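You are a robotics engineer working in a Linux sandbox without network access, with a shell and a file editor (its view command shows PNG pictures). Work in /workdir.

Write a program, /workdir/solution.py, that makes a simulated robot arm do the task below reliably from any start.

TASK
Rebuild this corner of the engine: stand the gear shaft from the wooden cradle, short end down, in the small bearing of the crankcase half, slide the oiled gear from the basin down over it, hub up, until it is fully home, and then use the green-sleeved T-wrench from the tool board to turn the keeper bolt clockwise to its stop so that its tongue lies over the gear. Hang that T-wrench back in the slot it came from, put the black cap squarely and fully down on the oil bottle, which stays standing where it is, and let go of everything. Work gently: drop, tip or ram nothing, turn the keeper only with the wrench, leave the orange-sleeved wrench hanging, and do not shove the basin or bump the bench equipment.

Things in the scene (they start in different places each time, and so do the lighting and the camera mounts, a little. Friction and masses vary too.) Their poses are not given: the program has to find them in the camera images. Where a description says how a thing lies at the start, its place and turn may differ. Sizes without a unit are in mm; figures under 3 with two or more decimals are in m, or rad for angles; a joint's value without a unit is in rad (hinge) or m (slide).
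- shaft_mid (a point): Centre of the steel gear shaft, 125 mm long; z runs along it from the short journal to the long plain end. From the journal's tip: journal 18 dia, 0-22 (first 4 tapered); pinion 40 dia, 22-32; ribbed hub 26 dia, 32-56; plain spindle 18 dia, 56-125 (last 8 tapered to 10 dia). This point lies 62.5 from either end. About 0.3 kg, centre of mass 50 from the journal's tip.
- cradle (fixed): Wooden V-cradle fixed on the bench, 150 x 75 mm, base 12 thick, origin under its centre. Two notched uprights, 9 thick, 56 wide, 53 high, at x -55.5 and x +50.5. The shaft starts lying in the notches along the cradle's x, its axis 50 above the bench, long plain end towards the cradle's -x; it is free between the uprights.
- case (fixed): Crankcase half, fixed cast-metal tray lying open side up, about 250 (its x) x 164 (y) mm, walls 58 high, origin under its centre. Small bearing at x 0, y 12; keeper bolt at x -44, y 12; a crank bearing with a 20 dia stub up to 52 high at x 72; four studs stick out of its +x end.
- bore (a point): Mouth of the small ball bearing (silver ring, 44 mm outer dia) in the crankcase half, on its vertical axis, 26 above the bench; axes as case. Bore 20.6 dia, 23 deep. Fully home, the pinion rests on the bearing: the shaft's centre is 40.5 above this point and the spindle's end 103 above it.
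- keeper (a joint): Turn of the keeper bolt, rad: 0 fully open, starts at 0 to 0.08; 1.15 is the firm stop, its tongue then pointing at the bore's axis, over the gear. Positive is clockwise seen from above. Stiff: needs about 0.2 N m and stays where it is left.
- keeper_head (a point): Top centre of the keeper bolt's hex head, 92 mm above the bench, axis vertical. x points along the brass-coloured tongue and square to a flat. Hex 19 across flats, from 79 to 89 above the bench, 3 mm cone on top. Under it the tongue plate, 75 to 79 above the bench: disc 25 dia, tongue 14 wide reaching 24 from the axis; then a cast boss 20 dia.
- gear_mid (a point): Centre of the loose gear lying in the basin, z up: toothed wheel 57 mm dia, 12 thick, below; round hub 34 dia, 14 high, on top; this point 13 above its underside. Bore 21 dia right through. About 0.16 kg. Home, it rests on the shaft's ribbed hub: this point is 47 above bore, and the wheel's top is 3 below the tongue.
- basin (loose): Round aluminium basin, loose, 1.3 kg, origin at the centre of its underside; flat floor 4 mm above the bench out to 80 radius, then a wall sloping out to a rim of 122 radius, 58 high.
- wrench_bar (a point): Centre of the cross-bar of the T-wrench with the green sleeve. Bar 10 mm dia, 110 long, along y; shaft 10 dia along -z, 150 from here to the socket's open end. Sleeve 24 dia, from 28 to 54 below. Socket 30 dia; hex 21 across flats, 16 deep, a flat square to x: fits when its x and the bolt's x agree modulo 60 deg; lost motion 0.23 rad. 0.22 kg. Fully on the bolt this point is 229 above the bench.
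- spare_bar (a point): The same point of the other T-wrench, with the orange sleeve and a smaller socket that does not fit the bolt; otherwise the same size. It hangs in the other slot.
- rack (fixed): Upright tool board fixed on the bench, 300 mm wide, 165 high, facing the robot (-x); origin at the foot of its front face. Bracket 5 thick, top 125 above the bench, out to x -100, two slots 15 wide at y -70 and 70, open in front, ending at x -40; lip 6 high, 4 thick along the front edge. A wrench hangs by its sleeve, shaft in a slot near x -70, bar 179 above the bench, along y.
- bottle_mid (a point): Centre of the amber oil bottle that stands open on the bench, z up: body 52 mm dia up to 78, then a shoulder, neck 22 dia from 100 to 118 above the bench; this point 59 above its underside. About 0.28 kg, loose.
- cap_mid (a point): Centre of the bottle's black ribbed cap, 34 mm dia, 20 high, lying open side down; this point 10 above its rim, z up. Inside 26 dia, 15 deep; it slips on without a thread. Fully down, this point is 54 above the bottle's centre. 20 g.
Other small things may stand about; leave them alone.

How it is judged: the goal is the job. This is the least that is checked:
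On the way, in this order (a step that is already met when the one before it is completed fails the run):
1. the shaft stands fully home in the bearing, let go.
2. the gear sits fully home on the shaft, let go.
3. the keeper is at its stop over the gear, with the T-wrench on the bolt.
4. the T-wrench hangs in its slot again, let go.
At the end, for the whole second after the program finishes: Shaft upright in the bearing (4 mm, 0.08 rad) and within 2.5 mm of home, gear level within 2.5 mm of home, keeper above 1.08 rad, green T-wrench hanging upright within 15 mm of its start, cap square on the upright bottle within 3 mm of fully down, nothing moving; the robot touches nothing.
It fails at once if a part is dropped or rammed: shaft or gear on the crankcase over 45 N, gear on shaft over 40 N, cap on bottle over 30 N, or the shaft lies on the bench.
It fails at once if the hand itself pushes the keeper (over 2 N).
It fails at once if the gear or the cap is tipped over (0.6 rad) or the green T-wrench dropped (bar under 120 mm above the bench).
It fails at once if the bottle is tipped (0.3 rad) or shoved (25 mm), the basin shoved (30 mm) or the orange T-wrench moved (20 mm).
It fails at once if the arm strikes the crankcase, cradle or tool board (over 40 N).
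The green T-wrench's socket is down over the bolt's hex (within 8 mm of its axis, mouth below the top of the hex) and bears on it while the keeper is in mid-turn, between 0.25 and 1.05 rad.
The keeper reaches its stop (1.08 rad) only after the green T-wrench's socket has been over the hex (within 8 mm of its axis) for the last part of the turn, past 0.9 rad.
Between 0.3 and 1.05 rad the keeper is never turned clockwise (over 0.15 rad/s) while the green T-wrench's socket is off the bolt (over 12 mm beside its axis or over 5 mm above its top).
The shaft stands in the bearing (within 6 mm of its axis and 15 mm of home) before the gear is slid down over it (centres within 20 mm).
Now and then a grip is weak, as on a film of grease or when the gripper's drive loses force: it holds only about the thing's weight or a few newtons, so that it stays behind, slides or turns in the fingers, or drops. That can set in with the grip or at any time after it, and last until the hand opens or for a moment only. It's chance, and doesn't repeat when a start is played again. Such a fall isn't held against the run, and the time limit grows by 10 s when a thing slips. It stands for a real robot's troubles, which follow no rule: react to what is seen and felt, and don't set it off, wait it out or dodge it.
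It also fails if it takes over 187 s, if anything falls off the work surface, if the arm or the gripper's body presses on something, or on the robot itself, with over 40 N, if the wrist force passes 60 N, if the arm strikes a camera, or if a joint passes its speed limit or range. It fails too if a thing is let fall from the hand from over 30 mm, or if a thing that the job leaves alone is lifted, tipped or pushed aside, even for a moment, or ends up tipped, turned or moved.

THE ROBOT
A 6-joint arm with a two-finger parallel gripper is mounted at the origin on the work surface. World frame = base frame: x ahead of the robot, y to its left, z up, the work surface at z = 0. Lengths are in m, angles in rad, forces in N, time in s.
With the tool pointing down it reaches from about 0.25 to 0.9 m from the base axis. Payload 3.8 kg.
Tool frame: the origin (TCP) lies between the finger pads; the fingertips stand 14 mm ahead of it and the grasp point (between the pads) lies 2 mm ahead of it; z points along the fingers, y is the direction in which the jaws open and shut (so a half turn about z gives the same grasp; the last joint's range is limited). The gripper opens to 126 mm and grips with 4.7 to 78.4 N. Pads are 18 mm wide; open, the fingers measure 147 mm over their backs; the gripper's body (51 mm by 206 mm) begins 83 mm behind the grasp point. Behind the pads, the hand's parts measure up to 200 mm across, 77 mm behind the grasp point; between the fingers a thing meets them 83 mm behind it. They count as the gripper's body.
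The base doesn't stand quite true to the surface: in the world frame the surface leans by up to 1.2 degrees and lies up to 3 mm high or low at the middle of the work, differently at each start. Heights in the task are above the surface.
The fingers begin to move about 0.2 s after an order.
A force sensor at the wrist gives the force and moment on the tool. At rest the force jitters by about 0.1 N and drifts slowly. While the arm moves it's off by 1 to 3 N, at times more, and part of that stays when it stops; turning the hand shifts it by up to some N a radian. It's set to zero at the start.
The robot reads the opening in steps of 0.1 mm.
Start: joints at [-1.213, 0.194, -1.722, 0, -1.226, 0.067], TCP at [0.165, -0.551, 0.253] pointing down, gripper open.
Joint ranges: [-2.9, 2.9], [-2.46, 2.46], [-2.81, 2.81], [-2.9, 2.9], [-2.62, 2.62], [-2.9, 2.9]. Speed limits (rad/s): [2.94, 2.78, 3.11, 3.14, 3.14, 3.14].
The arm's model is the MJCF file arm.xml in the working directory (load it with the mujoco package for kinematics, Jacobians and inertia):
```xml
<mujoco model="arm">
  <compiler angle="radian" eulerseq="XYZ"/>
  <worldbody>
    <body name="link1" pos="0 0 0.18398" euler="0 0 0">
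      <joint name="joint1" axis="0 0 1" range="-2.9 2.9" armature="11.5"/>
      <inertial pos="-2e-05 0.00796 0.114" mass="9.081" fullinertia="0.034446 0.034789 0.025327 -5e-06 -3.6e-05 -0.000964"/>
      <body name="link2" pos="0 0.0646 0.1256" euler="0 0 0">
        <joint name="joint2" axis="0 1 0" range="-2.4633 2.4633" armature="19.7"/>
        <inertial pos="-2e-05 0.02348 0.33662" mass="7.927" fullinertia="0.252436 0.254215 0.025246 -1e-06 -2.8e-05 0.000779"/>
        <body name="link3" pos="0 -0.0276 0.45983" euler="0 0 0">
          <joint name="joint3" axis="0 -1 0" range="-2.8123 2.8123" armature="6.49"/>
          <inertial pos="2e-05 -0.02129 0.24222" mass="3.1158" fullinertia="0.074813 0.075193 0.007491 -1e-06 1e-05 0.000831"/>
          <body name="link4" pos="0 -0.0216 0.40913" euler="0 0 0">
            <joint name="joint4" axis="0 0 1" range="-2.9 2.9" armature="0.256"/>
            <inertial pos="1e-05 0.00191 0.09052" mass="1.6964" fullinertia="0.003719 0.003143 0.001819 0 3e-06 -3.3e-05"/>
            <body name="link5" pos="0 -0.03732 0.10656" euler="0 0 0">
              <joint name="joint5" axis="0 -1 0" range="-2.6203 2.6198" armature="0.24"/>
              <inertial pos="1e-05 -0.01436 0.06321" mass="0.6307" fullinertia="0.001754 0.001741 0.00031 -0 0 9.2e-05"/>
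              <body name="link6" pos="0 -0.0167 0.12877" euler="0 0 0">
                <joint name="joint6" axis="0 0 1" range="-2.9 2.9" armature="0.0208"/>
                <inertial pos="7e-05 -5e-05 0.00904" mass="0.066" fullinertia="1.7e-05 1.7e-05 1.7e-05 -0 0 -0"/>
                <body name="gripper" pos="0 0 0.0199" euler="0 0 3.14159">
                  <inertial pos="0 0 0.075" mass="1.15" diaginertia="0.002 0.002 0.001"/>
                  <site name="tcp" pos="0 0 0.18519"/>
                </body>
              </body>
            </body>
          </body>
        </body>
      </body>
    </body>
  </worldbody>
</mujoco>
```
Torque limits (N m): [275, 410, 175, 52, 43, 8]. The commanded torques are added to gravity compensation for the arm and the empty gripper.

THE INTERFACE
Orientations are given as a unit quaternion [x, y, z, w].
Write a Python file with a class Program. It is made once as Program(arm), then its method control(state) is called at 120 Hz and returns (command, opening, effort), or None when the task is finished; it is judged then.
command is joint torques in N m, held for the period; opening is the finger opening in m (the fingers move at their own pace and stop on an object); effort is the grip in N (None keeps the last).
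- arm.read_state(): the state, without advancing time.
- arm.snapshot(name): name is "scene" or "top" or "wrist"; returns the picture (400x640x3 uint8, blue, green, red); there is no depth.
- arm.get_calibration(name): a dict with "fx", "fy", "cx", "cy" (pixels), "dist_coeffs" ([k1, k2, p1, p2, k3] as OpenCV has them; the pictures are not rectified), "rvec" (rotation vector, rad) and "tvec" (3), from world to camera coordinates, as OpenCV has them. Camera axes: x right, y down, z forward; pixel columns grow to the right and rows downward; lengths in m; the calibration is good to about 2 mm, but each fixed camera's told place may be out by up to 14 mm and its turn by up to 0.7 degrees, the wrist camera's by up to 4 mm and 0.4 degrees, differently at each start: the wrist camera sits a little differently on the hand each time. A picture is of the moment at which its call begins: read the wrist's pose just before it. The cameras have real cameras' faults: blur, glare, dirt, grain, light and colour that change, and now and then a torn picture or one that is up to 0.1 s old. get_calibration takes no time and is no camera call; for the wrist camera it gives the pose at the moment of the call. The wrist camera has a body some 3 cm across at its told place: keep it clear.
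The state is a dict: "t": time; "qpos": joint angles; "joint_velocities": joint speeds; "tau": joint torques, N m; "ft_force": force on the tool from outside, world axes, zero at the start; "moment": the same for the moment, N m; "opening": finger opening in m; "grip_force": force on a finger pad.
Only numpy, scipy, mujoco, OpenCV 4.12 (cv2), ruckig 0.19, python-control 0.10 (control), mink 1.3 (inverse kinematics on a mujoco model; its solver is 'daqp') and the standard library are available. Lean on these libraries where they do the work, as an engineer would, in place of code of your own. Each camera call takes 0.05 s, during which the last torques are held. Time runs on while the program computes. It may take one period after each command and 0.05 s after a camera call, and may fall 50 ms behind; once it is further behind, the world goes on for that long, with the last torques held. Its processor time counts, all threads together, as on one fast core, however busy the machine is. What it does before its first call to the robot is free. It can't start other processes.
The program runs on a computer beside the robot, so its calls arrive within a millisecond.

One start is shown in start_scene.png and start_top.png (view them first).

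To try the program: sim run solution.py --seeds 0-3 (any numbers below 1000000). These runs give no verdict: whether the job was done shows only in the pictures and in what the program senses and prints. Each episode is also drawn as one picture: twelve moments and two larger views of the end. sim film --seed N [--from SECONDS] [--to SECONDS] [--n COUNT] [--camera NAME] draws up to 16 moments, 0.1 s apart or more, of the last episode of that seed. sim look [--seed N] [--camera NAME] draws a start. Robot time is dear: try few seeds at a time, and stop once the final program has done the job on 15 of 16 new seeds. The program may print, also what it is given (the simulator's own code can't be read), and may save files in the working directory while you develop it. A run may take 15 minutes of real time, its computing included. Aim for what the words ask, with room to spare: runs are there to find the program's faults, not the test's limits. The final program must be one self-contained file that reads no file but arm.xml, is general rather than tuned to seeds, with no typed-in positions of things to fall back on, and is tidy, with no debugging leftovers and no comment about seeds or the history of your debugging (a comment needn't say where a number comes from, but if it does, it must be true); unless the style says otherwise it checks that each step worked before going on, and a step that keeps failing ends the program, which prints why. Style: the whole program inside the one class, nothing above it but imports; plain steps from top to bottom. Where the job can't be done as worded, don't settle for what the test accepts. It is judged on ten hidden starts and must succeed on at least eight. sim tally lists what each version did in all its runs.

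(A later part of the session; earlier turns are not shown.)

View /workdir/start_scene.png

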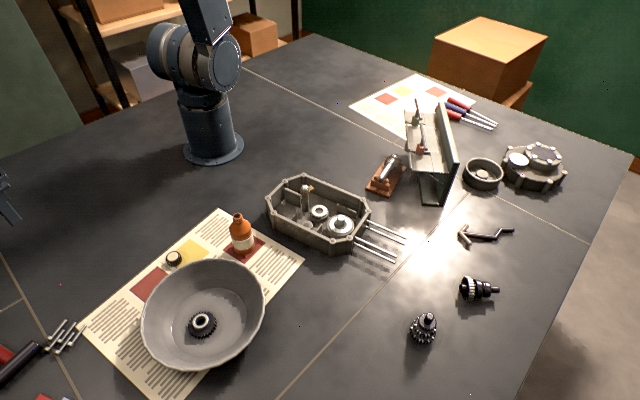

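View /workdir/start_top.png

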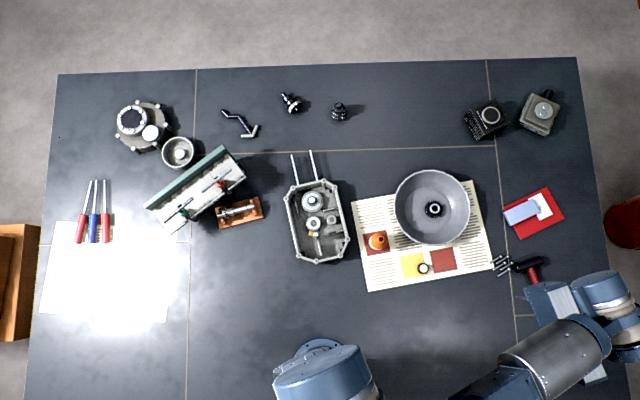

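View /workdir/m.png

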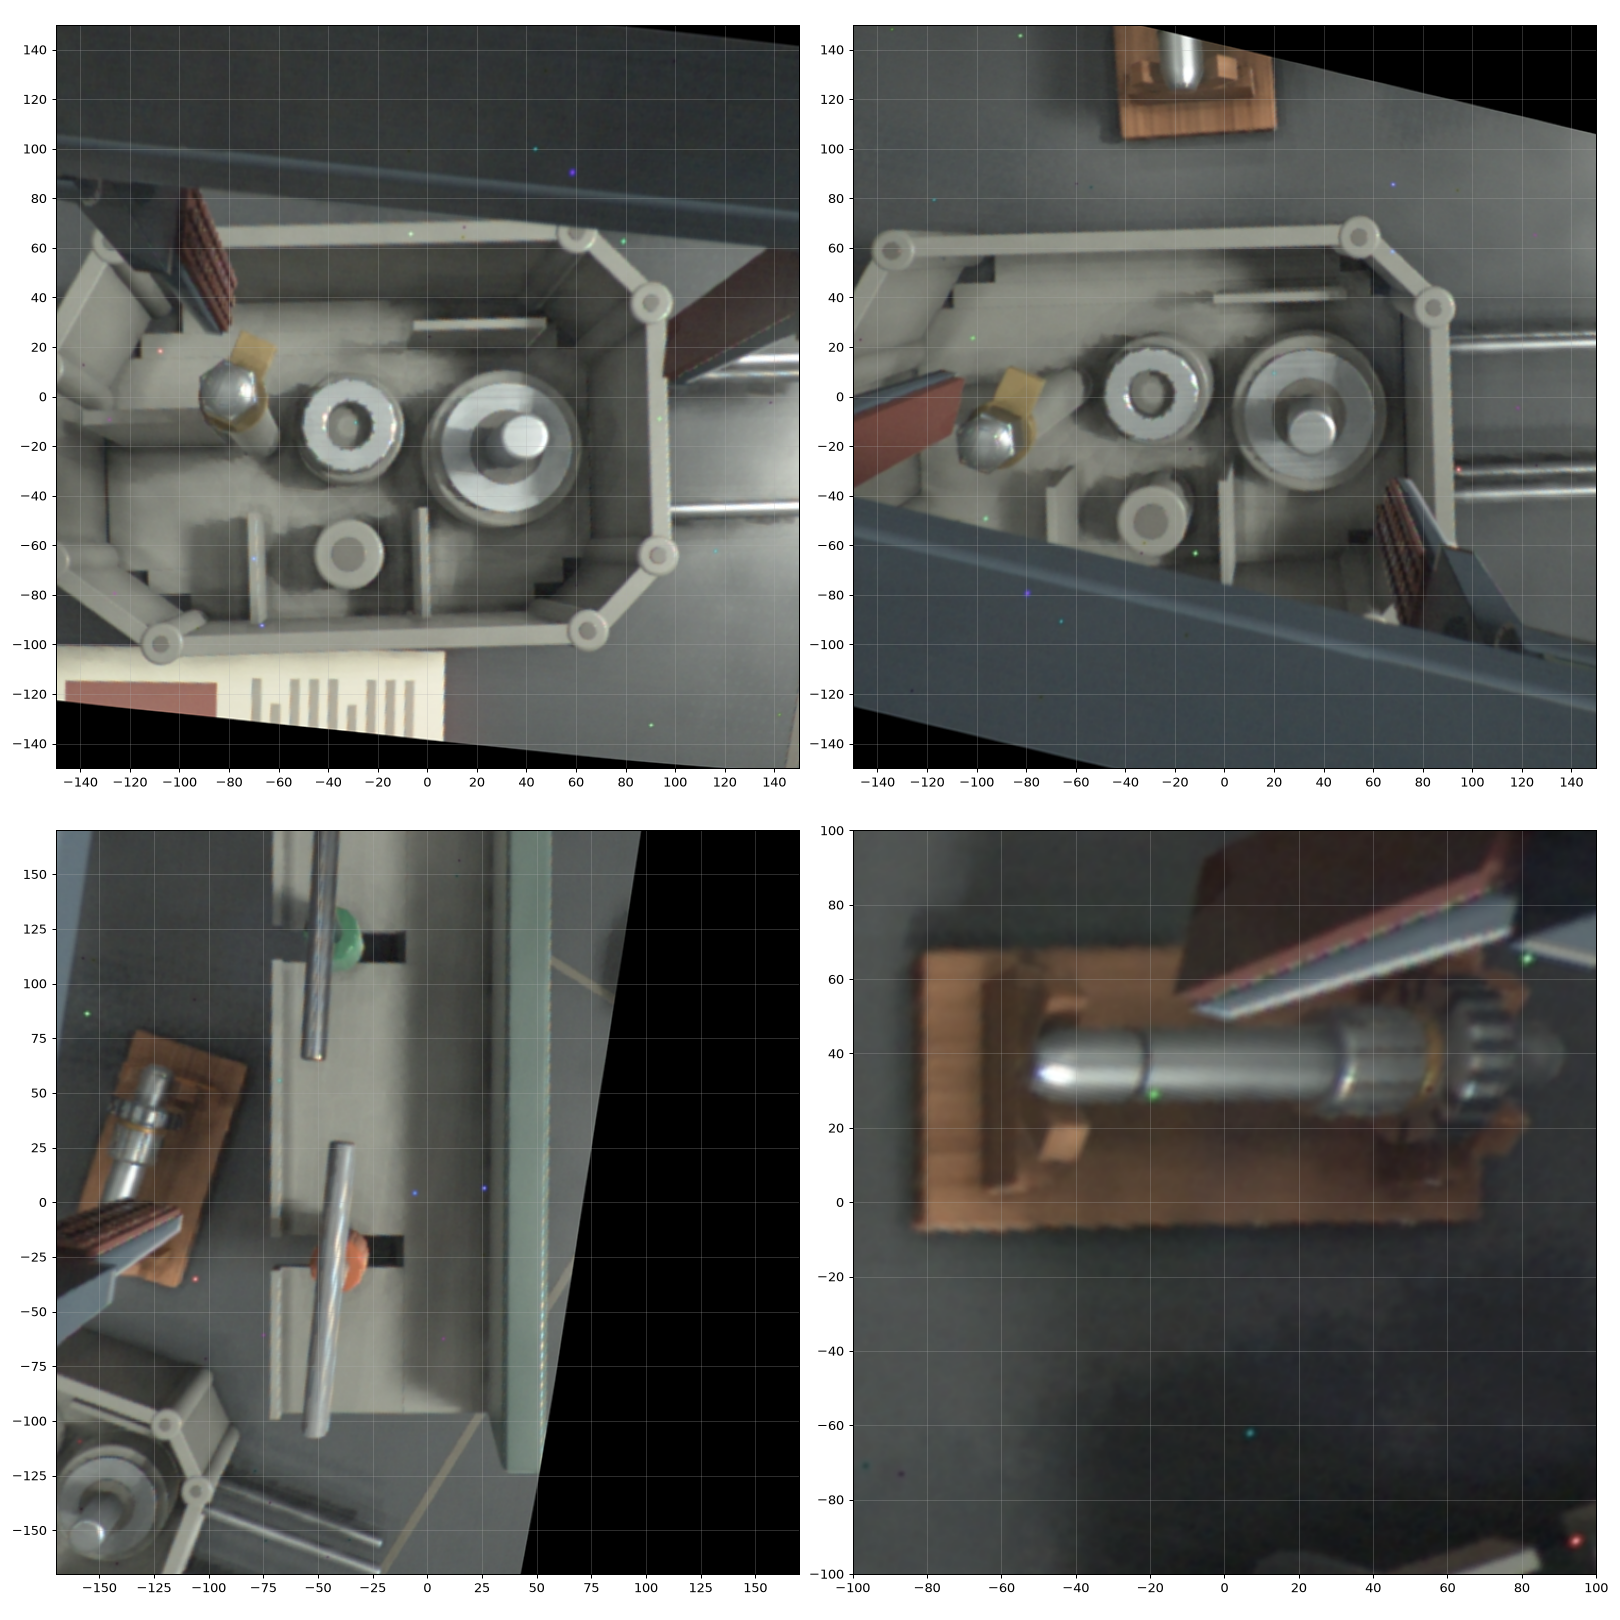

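```bash
cd /workdir; cat > dev/vis.py <<'E'
import numpy as np, cv2, mujoco, pickle, glob, time
from scipy import fft
from scipy.spatial.transform import Rotation
from types import SimpleNamespace
cv2.setNumThreads(1)
class V:
    def __init__(self):
        self.model=mujoco.MjModel.from_xml_path('arm.xml'); self.data=mujoco.MjData(self.model)
        self.cal=np.zeros(9); self.build_outlines(); self.maps=None
    def fk(self,q):
        self.data.qpos[:]=q; mujoco.mj_kinematics(self.model,self.data)
        T=np.eye(4);T[:3,3]=self.data.site_xpos[0];T[:3,:3]=self.data.site_xmat[0].reshape(3,3);return T
    @staticmethod
    def pose(xyz=(0,0,0),turn=(0,0,0)):
        T=np.eye(4);T[:3,:3]=cv2.Rodrigues(np.array(turn,float))[0];T[:3,3]=xyz;return T
    def mkview(self,st,c,I):
        if self.maps is None:
            self.K=np.array([[c['fx'],0,c['cx']],[0,c['fy'],c['cy']],[0,0,1]])
            self.maps=cv2.initUndistortRectifyMap(self.K,c['dist_coeffs'],None,self.K,(640,400),cv2.CV_32FC1)
            self.mount=np.linalg.inv(self.pose(c['tvec'],c['rvec'])@self.fk(st['qpos']))
        img=cv2.remap(np.sqrt(I.astype(np.float32)/255+.01),*self.maps,cv2.INTER_LINEAR)
        img=cv2.GaussianBlur(img,(0,0),.7)
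        free=np.zeros((400,640),np.uint8);free[4:302,4:-4]=1
        for s in (-1,1):
            for lo,hi in (((-12,-2,-25),(12,14,17)),((-14,-2,-85),(14,24,-15)),((-20,0,-85),(20,50,-60))):
                P=np.array([(x,s*(y+st['opening']*500),z) for x in (lo[0],hi[0]) for y in (lo[1],hi[1]) for z in (lo[2],hi[2])])*1e-3
                cv2.fillConvexPoly(free,cv2.convexHull(self.project(np.linalg.inv(self.mount@self.pose(self.cal[:3],self.cal[3:6])),P).astype(np.int32)),0)
        return SimpleNamespace(img=img,free=free,hand=self.fk(st['qpos']),raw=I)
    def project(self,T,P):
        c=P@T[:3,:3].T+T[:3,3]
        return c[:,:2]/np.maximum(c[:,2:],.01)*self.K.diagonal()[:2]+self.K[:2,2]
    def bench(self,cal=None):
        cal=self.cal if cal is None else cal
        return self.pose((.5,0,cal[6]),(cal[7],cal[8],0))@self.pose((-.5,0,0))
    def camera(self,view,cal=None):
        """camera pose in bench frame"""
        cal=self.cal if cal is None else cal
        return np.linalg.inv(self.bench(cal))@view.hand@self.mount@self.pose(cal[:3],cal[3:6])
    # rows: P T facing radius bright
    @staticmethod
    def ring(r,z,bright=0,at=(0,0),side=0,n=None):
        a=np.linspace(0,2*np.pi,n or int(np.clip(2*r,12,60)),endpoint=False)+.1;c,s,o=np.cos(a),np.sin(a),0*a
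        return np.c_[(at[0]+r*c)/1e3,(at[1]+r*s)/1e3,o+z/1e3,-s,c,o,side*c,side*s,o,o,o+bright]
    @staticmethod
    def line(a,b,bright=0,radius=0,step=6):
        a,b=np.array(a,float),np.array(b,float);L=np.linalg.norm(b-a);n=max(int(L/step),2);u=(np.arange(n)[:,None]+.5)/n;o=0*u
        return np.c_[(a+u*(b-a))/1e3,o+(b-a)/L,o,o,o,o+radius/1e3,o+bright]
    def rod(self,a,b,r,step=4): return np.vstack([self.line(a,b,0,r,step),self.line(a,b,0,-r,step)])
    def case_outline(self,C,w=4,rb=8.2,ri=3.8,zb=59):
        ring,line=self.ring,self.line;o=[]
        for a,b in zip(C,np.roll(C,-1,0)):
            t=(b-a)/np.linalg.norm(b-a);n=np.array([t[1],-t[0]])
            o+=[line([*(a+11*t+w*n),58],[*(b-11*t+w*n),58]),line([*(a+11*t-w*n),58],[*(b-11*t-w*n),58]),ring(ri,zb,-1,a,n=8),ring(rb,zb,0,a,n=8)]
        return np.vstack(o+[ring(22,26,0,(0,12)),ring(10.3,26,0,(0,12)),ring(10,52,0,(72,0))])
    def build_outlines(self):
        ring,line,rod=self.ring,self.line,self.rod
        self.C=np.array([(125,-50),(125,52),(95,82),(-98,82),(-125,40),(-125,-45),(-80,-82),(95,-82.)])
        O=self.outlines={'case':self.case_outline(self.C)}
        def path(pts,z,bright=0): return [line((*a,z),(*b,z),bright) for a,b in zip(pts,pts[1:])]
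        O['rack']=np.vstack(path([(0,-150),(15,-150),(15,150),(0,150),(0,-150)],165)
            +[l for s in (-1,1) for l in path([(-10,s*140),(-96,s*140)],125)+path([(-96,s*62.5),(-40,s*62.5),(-40,s*77.5),(-96,s*77.5)],125)+path([(-100,s*78),(-100,s*140)],131)]
            +path([(-100,-62),(-100,62)],131))
        O['shaft']=np.vstack([rod((0,0,a-62.5),(0,0,b-62.5),r,3) for a,b,r in ((4,21,9),(23,31,19.5),(34,55,13),(58,117,9))]
            +[ring(r,z-62.5,side=1) for r,z in ((20,22),(20,32),(13,56))]+[ring(5,62.5),ring(7,-62.5)])
        lying=self.pose((0,0,.05),(0,-np.pi/2,0))
        O['cradle']=np.vstack(path([(-75,-37.5),(75,-37.5),(75,37.5),(-75,37.5),(-75,-37.5)],12))
        O['basin']=np.vstack([ring(122,58),ring(80,4)])
        O['gear']=np.vstack([ring(10.5,13,-1),ring(17,13,1),ring(28,-1,-1)])
        O['cap']=np.vstack([ring(13.5,10,1),ring(17,10,-1)])
        O['bottle']=np.vstack([ring(9,59,-1),ring(11,59),ring(26,19),rod((0,0,-55),(0,0,15),26,8)])
        O['wrench']=np.vstack([rod((0,-53,0),(0,53,0),5),line((-4,55,0),(4,55,0),step=2),line((-4,-55,0),(4,-55,0),step=2),ring(12,-28)])
    def seen(self,outline,view,T):
        """T: thing in camera frame"""
        P,tan=outline[:,:3],outline[:,3:6]
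        eye=-T[:3,:3].T@T[:3,3]-P
        across=eye-tan*np.sum(eye*tan,1,keepdims=True);d=np.linalg.norm(across,axis=1,keepdims=True)+1e-9
        r=outline[:,9:10];k=np.clip(r/d,-1,1)
        P=P+r/d*(k*across+np.sqrt(1-k*k)*np.cross(tan,across))
        uv=self.project(T,P);t=self.project(T,P+1e-4*tan)-uv;t/=np.linalg.norm(t,axis=1,keepdims=True)+1e-12
        px=np.clip(uv,0,(639,399)).astype(int)
        ok=(view.free[px[:,1],px[:,0]]>0)&(np.sum(outline[:,6:9]*eye,1)>=0)&(d[:,0]>2.5*abs(r[:,0]))
        return P[ok],uv[ok],t[ok],outline[ok,10]
    def match(self,outline,view,T,reach):
        P,uv,t,bright=self.seen(outline,view,T)
        if len(P)<4: return None
        n=np.c_[t[:,1],-t[:,0]]
        s=np.arange(-reach-1.5,reach+1.6,.5)
        grid=(uv[:,None]+s[:,None]*n[:,None]).astype(np.float32);t32=t[:,None].astype(np.float32)
        strip=sum(cv2.remap(view.img,grid+k*t32,None,cv2.INTER_LINEAR) for k in (-1.2,0,1.2))/3
        g=strip[:,2:]-strip[:,:-2];s=s[1:-1]
        e=np.where(bright[:,None]==0,np.sqrt((g*g).mean(2)),np.maximum(bright[:,None]*g.mean(2),0))
        peak=(e[:,1:-1]>=e[:,:-2])&(e[:,1:-1]>e[:,2:])
        i=np.argmax(peak*np.sqrt(e[:,1:-1])*np.exp(-.5*(s[1:-1]/reach)**2),1)+1;k=np.arange(len(P))
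        a,b,c=e[k,i-1],e[k,i],e[k,i+1]
        off=s[i]+.25*(a-c)/np.minimum(a-2*b+c,-1e-9)*peak[k,i-1]
        w=peak[k,i-1]*b*b/(b*b+.012**2)
        return P,n,np.sum(uv*n,1)+off,w,off
    def solve(self,terms,place,sigma,x,reaches):
        """terms: (outline,view); place(x)-> list of T thing in camera"""
        x=x.copy();sigma=np.asarray(sigma,float)
        for reach in reaches:
            Ts=place(x);found=[self.match(o,v,T,reach) for (o,v),T in zip(terms,Ts)]
            use=[i for i,f in enumerate(found) if f]
            if not use: return x,0.
            def miss(x):
                Ts=place(x)
                return np.concatenate([np.sum(self.project(Ts[i],found[i][0])*found[i][1],1)-found[i][2] for i in use])
            r=miss(x);J=np.array([(miss(x+d)-r)/1e-5 for d in 1e-5*np.eye(len(x))]).T
            w0=np.concatenate([found[i][3] for i in use]);dx=0*x
            for _ in range(5):
                w=w0/(1+((r+J@dx)/(.3*reach))**2)/4
                dx=-np.linalg.solve(J.T@(w[:,None]*J)+np.diag(sigma**-2),J.T@(w*r)+(x)/sigma**2)
            x+=dx
        self.res=(r+J@dx,w0); self.cov=np.linalg.inv(J.T@(w[:,None]*J)+np.diag(sigma**-2))
        return x,float(np.sum(w0*np.exp(-(r+J@dx)**2/1.5))/max(len(r),.5*max(len(o) for o,v in terms)))
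    def refine(self,outline,views,T,sigma,reaches=(6,4,3,2,2)):
        eyes=[np.linalg.inv(self.camera(v)) for v in views];sigma=np.array(sigma,float);free=sigma>0
        def moved(x):
            d=np.zeros(6);d[free]=x;return T@self.pose(d[:3],d[3:])
        def place(x):
            M=moved(x);return [e@M for e in eyes]
        x,sc=self.solve([(outline,v) for v in views],place,sigma[free],np.zeros(free.sum()),reaches)
        return moved(x),sc
    def calibrate(self,groups,reaches):
        """groups: name->(T,views)"""
        names=list(groups);views=list({id(v):v for n in names for v in groups[n][1]}.values())
        def things(x): return {n:groups[n][0]@self.pose((a,b,0),(0,0,c)) for n,(a,b,c) in zip(names,x[9:].reshape(-1,3))}
        def place(x):
            B,M=self.bench(x),self.mount@self.pose(x[:3],x[3:6]);eye={id(v):np.linalg.inv(v.hand@M)@B for v in views};t=things(x)
            return [eye[id(v)]@t[n] for n in names for v in groups[n][1]]
        x,sc=self.solve([(self.outlines[n],v) for n in names for v in groups[n][1]],place,[.003]*3+[.005]*3+[.003,.015,.015]+[.02,.02,.2]*len(names),np.r_[self.cal,np.zeros(3*len(names))],reaches)
        self.cal=x[:9];return things(x),sc
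    def search(self,outline,views,rest,yaws,cell,keep,area=((.15,-.6),(.9,.6))):
        lo=np.array(area[0]);shape=[fft.next_fast_len(int(v)) for v in (np.array(area[1])-lo)[::-1]/cell]
        P=outline[:,:3]@rest[:3,:3].T+rest[:3,3];tan=outline[:,3:6]@rest[:3,:3].T
        P=P+outline[:,9:10]*np.cross(tan,(0,0,1));flat=abs(tan[:,2])<.3
        xy,tan,bright,z=(P[:,0]+1j*P[:,1])[flat],(tan[:,0]+1j*tan[:,1])[flat],outline[flat,10],np.round(P[flat,2]/.008)
        layers=[]
        for level in np.unique(z):
            h=P[flat,2][z==level].mean();plain=signed=count=0
            for v in views:
                T=np.linalg.inv(self.camera(v))[:3];H=self.K@np.c_[T[:,0]*cell,T[:,1]*cell,T@(*lo,h,1)]
                warp=lambda im:cv2.warpPerspective(im,H,shape[::-1],flags=cv2.INTER_LINEAR|cv2.WARP_INVERSE_MAP)
                img,free=warp(v.img),cv2.erode(warp(v.free),None)
                g=cv2.Sobel(img,-1,1,0,scale=1/8)+1j*cv2.Sobel(img,-1,0,1,scale=1/8)
                g=[g[...,i] for i in range(3)];norm=sum(abs(c)**2 for c in g)+3*.012**2
                plain=plain+free*sum(c*c for c in g)/norm;signed=signed+free*sum(g)/np.sqrt(3*norm);count=count+free
            for order,field,pick in ((2,plain,bright==0),(1,signed,bright!=0)):
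                pick=pick&(z==level)
                if pick.any():
                    field=(field/np.maximum(count,1.5)).astype(np.complex64)
                    field=cv2.GaussianBlur(field.real,(0,0),.8)+1j*cv2.GaussianBlur(field.imag,(0,0),.8)
                    layers.append((fft.fft2(field),order,xy[pick],1j*tan[pick]*np.where(bright[pick]==0,1,bright[pick])))
        best,best_yaw=np.full(shape,-9.),np.zeros(shape)
        for yaw in yaws:
            turn=np.exp(1j*yaw);total=0
            for F,order,pts,normal in layers:
                stamp=np.zeros(shape,np.complex64);p=pts*turn/cell
                np.add.at(stamp,(np.round(p.imag).astype(int),np.round(p.real).astype(int)),(normal*turn)**order)
                total=total+F*fft.fft2(stamp).conj()
            score=fft.ifft2(total).real/len(xy);best_yaw[score>best]=yaw;best=np.maximum(best,score)
        out=[]
        for _ in range(keep):
            i,j=np.unravel_index(best.argmax(),shape);out.append((self.pose((*(lo+cell*np.array([j,i])),0),(0,0,best_yaw[i,j]))@rest,best[i,j]))
            cv2.circle(best,(int(j),int(i)),int(.012/cell),-9,-1)
        return out
    def draw(self,view,things,sc=2):
        I=cv2.resize((np.clip(view.img**2,0,1)*255).astype(np.uint8)*np.where(view.free[...,None]>0,1,.6),None,fx=sc,fy=sc,interpolation=cv2.INTER_CUBIC).clip(0,255).astype(np.uint8)
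        for o,T in things:
            o=self.outlines[o] if isinstance(o,str) else o
            for p in self.seen(o,view,np.linalg.inv(self.camera(view))@T)[1]: cv2.circle(I,tuple(np.round(((p+.5)*sc-.5)*16).astype(int)),12,(0,255,0),-1,cv2.LINE_AA,4)
        return I[:320*sc]
def load(f):
    v=V();log,p=pickle.load(open(f,'rb'));return v,[v.mkview(*x[1:]) for x in p if x[0]=='wrist']
E
cat > dev/t1.py <<'E'
import sys;sys.path.insert(0,'dev')
from vis import *
np.set_printoptions(precision=4,suppress=True,linewidth=200)
v,W=load(sorted(glob.glob('data/c1*'))[0])
S=W[:3];yaws=np.radians(np.arange(0,360,3));th={}
for n,z,y,cell in (('case',0,yaws,.003),('rack',0,yaws,.003),('cradle',0,yaws[:60],.003),('basin',0,[0],.003),('gear',.017,[0],.0015),('cap',.01,[0],.0015),('bottle',.059,[0],.0015)):
    t=time.process_time();c=v.search(v.outlines[n],S,v.pose((0,0,z)),y,cell,3);t1=time.process_time()
    R=[v.refine(v.outlines[n],S,T,[.02,.02,0,0,0,.2]) for T,s in c]
    print(n,t1-t,time.process_time()-t1,[(T[:2,3],round(s,2),round(r[1],2)) for (T,s),r in zip(c,R)])
    th[n]=max(R,key=lambda r:r[1])[0]
th,sc=v.calibrate({n:(T,W) for n,T in th.items()},(6,4,3,2,2));print(v.cal,sc)
cv2.imwrite('m.png',np.vstack([np.hstack([v.draw(W[i],th.items()) for i in r]) for r in ((3,4),(6,7),(8,9))]))
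E
OMP_NUM_THREADS=1 python dev/t1.py
```

View /workdir/m.png

```text
case 0.750697093 0.08596727999999998 [(array([ 0.474, -0.021]), np.float64(0.47), 0.62), (array([ 0.462, -0.024]), np.float64(0.31), 0.4), (array([ 0.486, -0.018]), np.float64(0.25), 0.38)]
rack 0.4711096189999999 0.04213445199999999 [(array([0.603, 0.324]), np.float64(0.41), 0.42), (array([0.597, 0.336]), np.float64(0.31), 0.35), (array([0.612, 0.312]), np.float64(0.31), 0.37)]
cradle 0.1570914619999999 0.03059007799999991 [(array([0.45 , 0.189]), np.float64(0.64), 0.82), (array([0.453, 0.177]), np.float64(0.5), 0.62), (array([0.447, 0.201]), np.float64(0.48), 0.64)]
basin 0.058786430000000056 0.03393392800000017 [(array([ 0.609, -0.297]), np.float64(0.51), 0.41), (array([ 0.606, -0.285]), np.float64(0.32), 0.39), (array([ 0.597, -0.3  ]), np.float64(0.31), 0.23)]
gear 0.3492183729999998 0.037423758000000085 [(array([ 0.597, -0.291]), np.float64(0.66), 0.52), (array([ 0.4815, -0.066 ]), np.float64(0.28), 0.25), (array([ 0.4575, -0.4215]), np.float64(0.25), 0.23)]
cap 0.11825615500000008 0.027952058999999974 [(array([ 0.45  , -0.4185]), np.float64(0.46), 0.67), (array([ 0.5415, -0.006 ]), np.float64(0.24), 0.34), (array([ 0.429, -0.015]), np.float64(0.22), 0.23)]
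bottle 0.2715048929999999 0.03889722100000004 [(array([ 0.381, -0.27 ]), np.float64(0.38), 0.51), (array([ 0.5955, -0.2985]), np.float64(0.32), 0.3), (array([ 0.597, -0.255]), np.float64(0.23), 0.25)]
[ 0.0027 -0.0009 -0.0006  0.0025  0.0003  0.0023 -0.0004 -0.0006  0.0127] 0.5597748046673888
```

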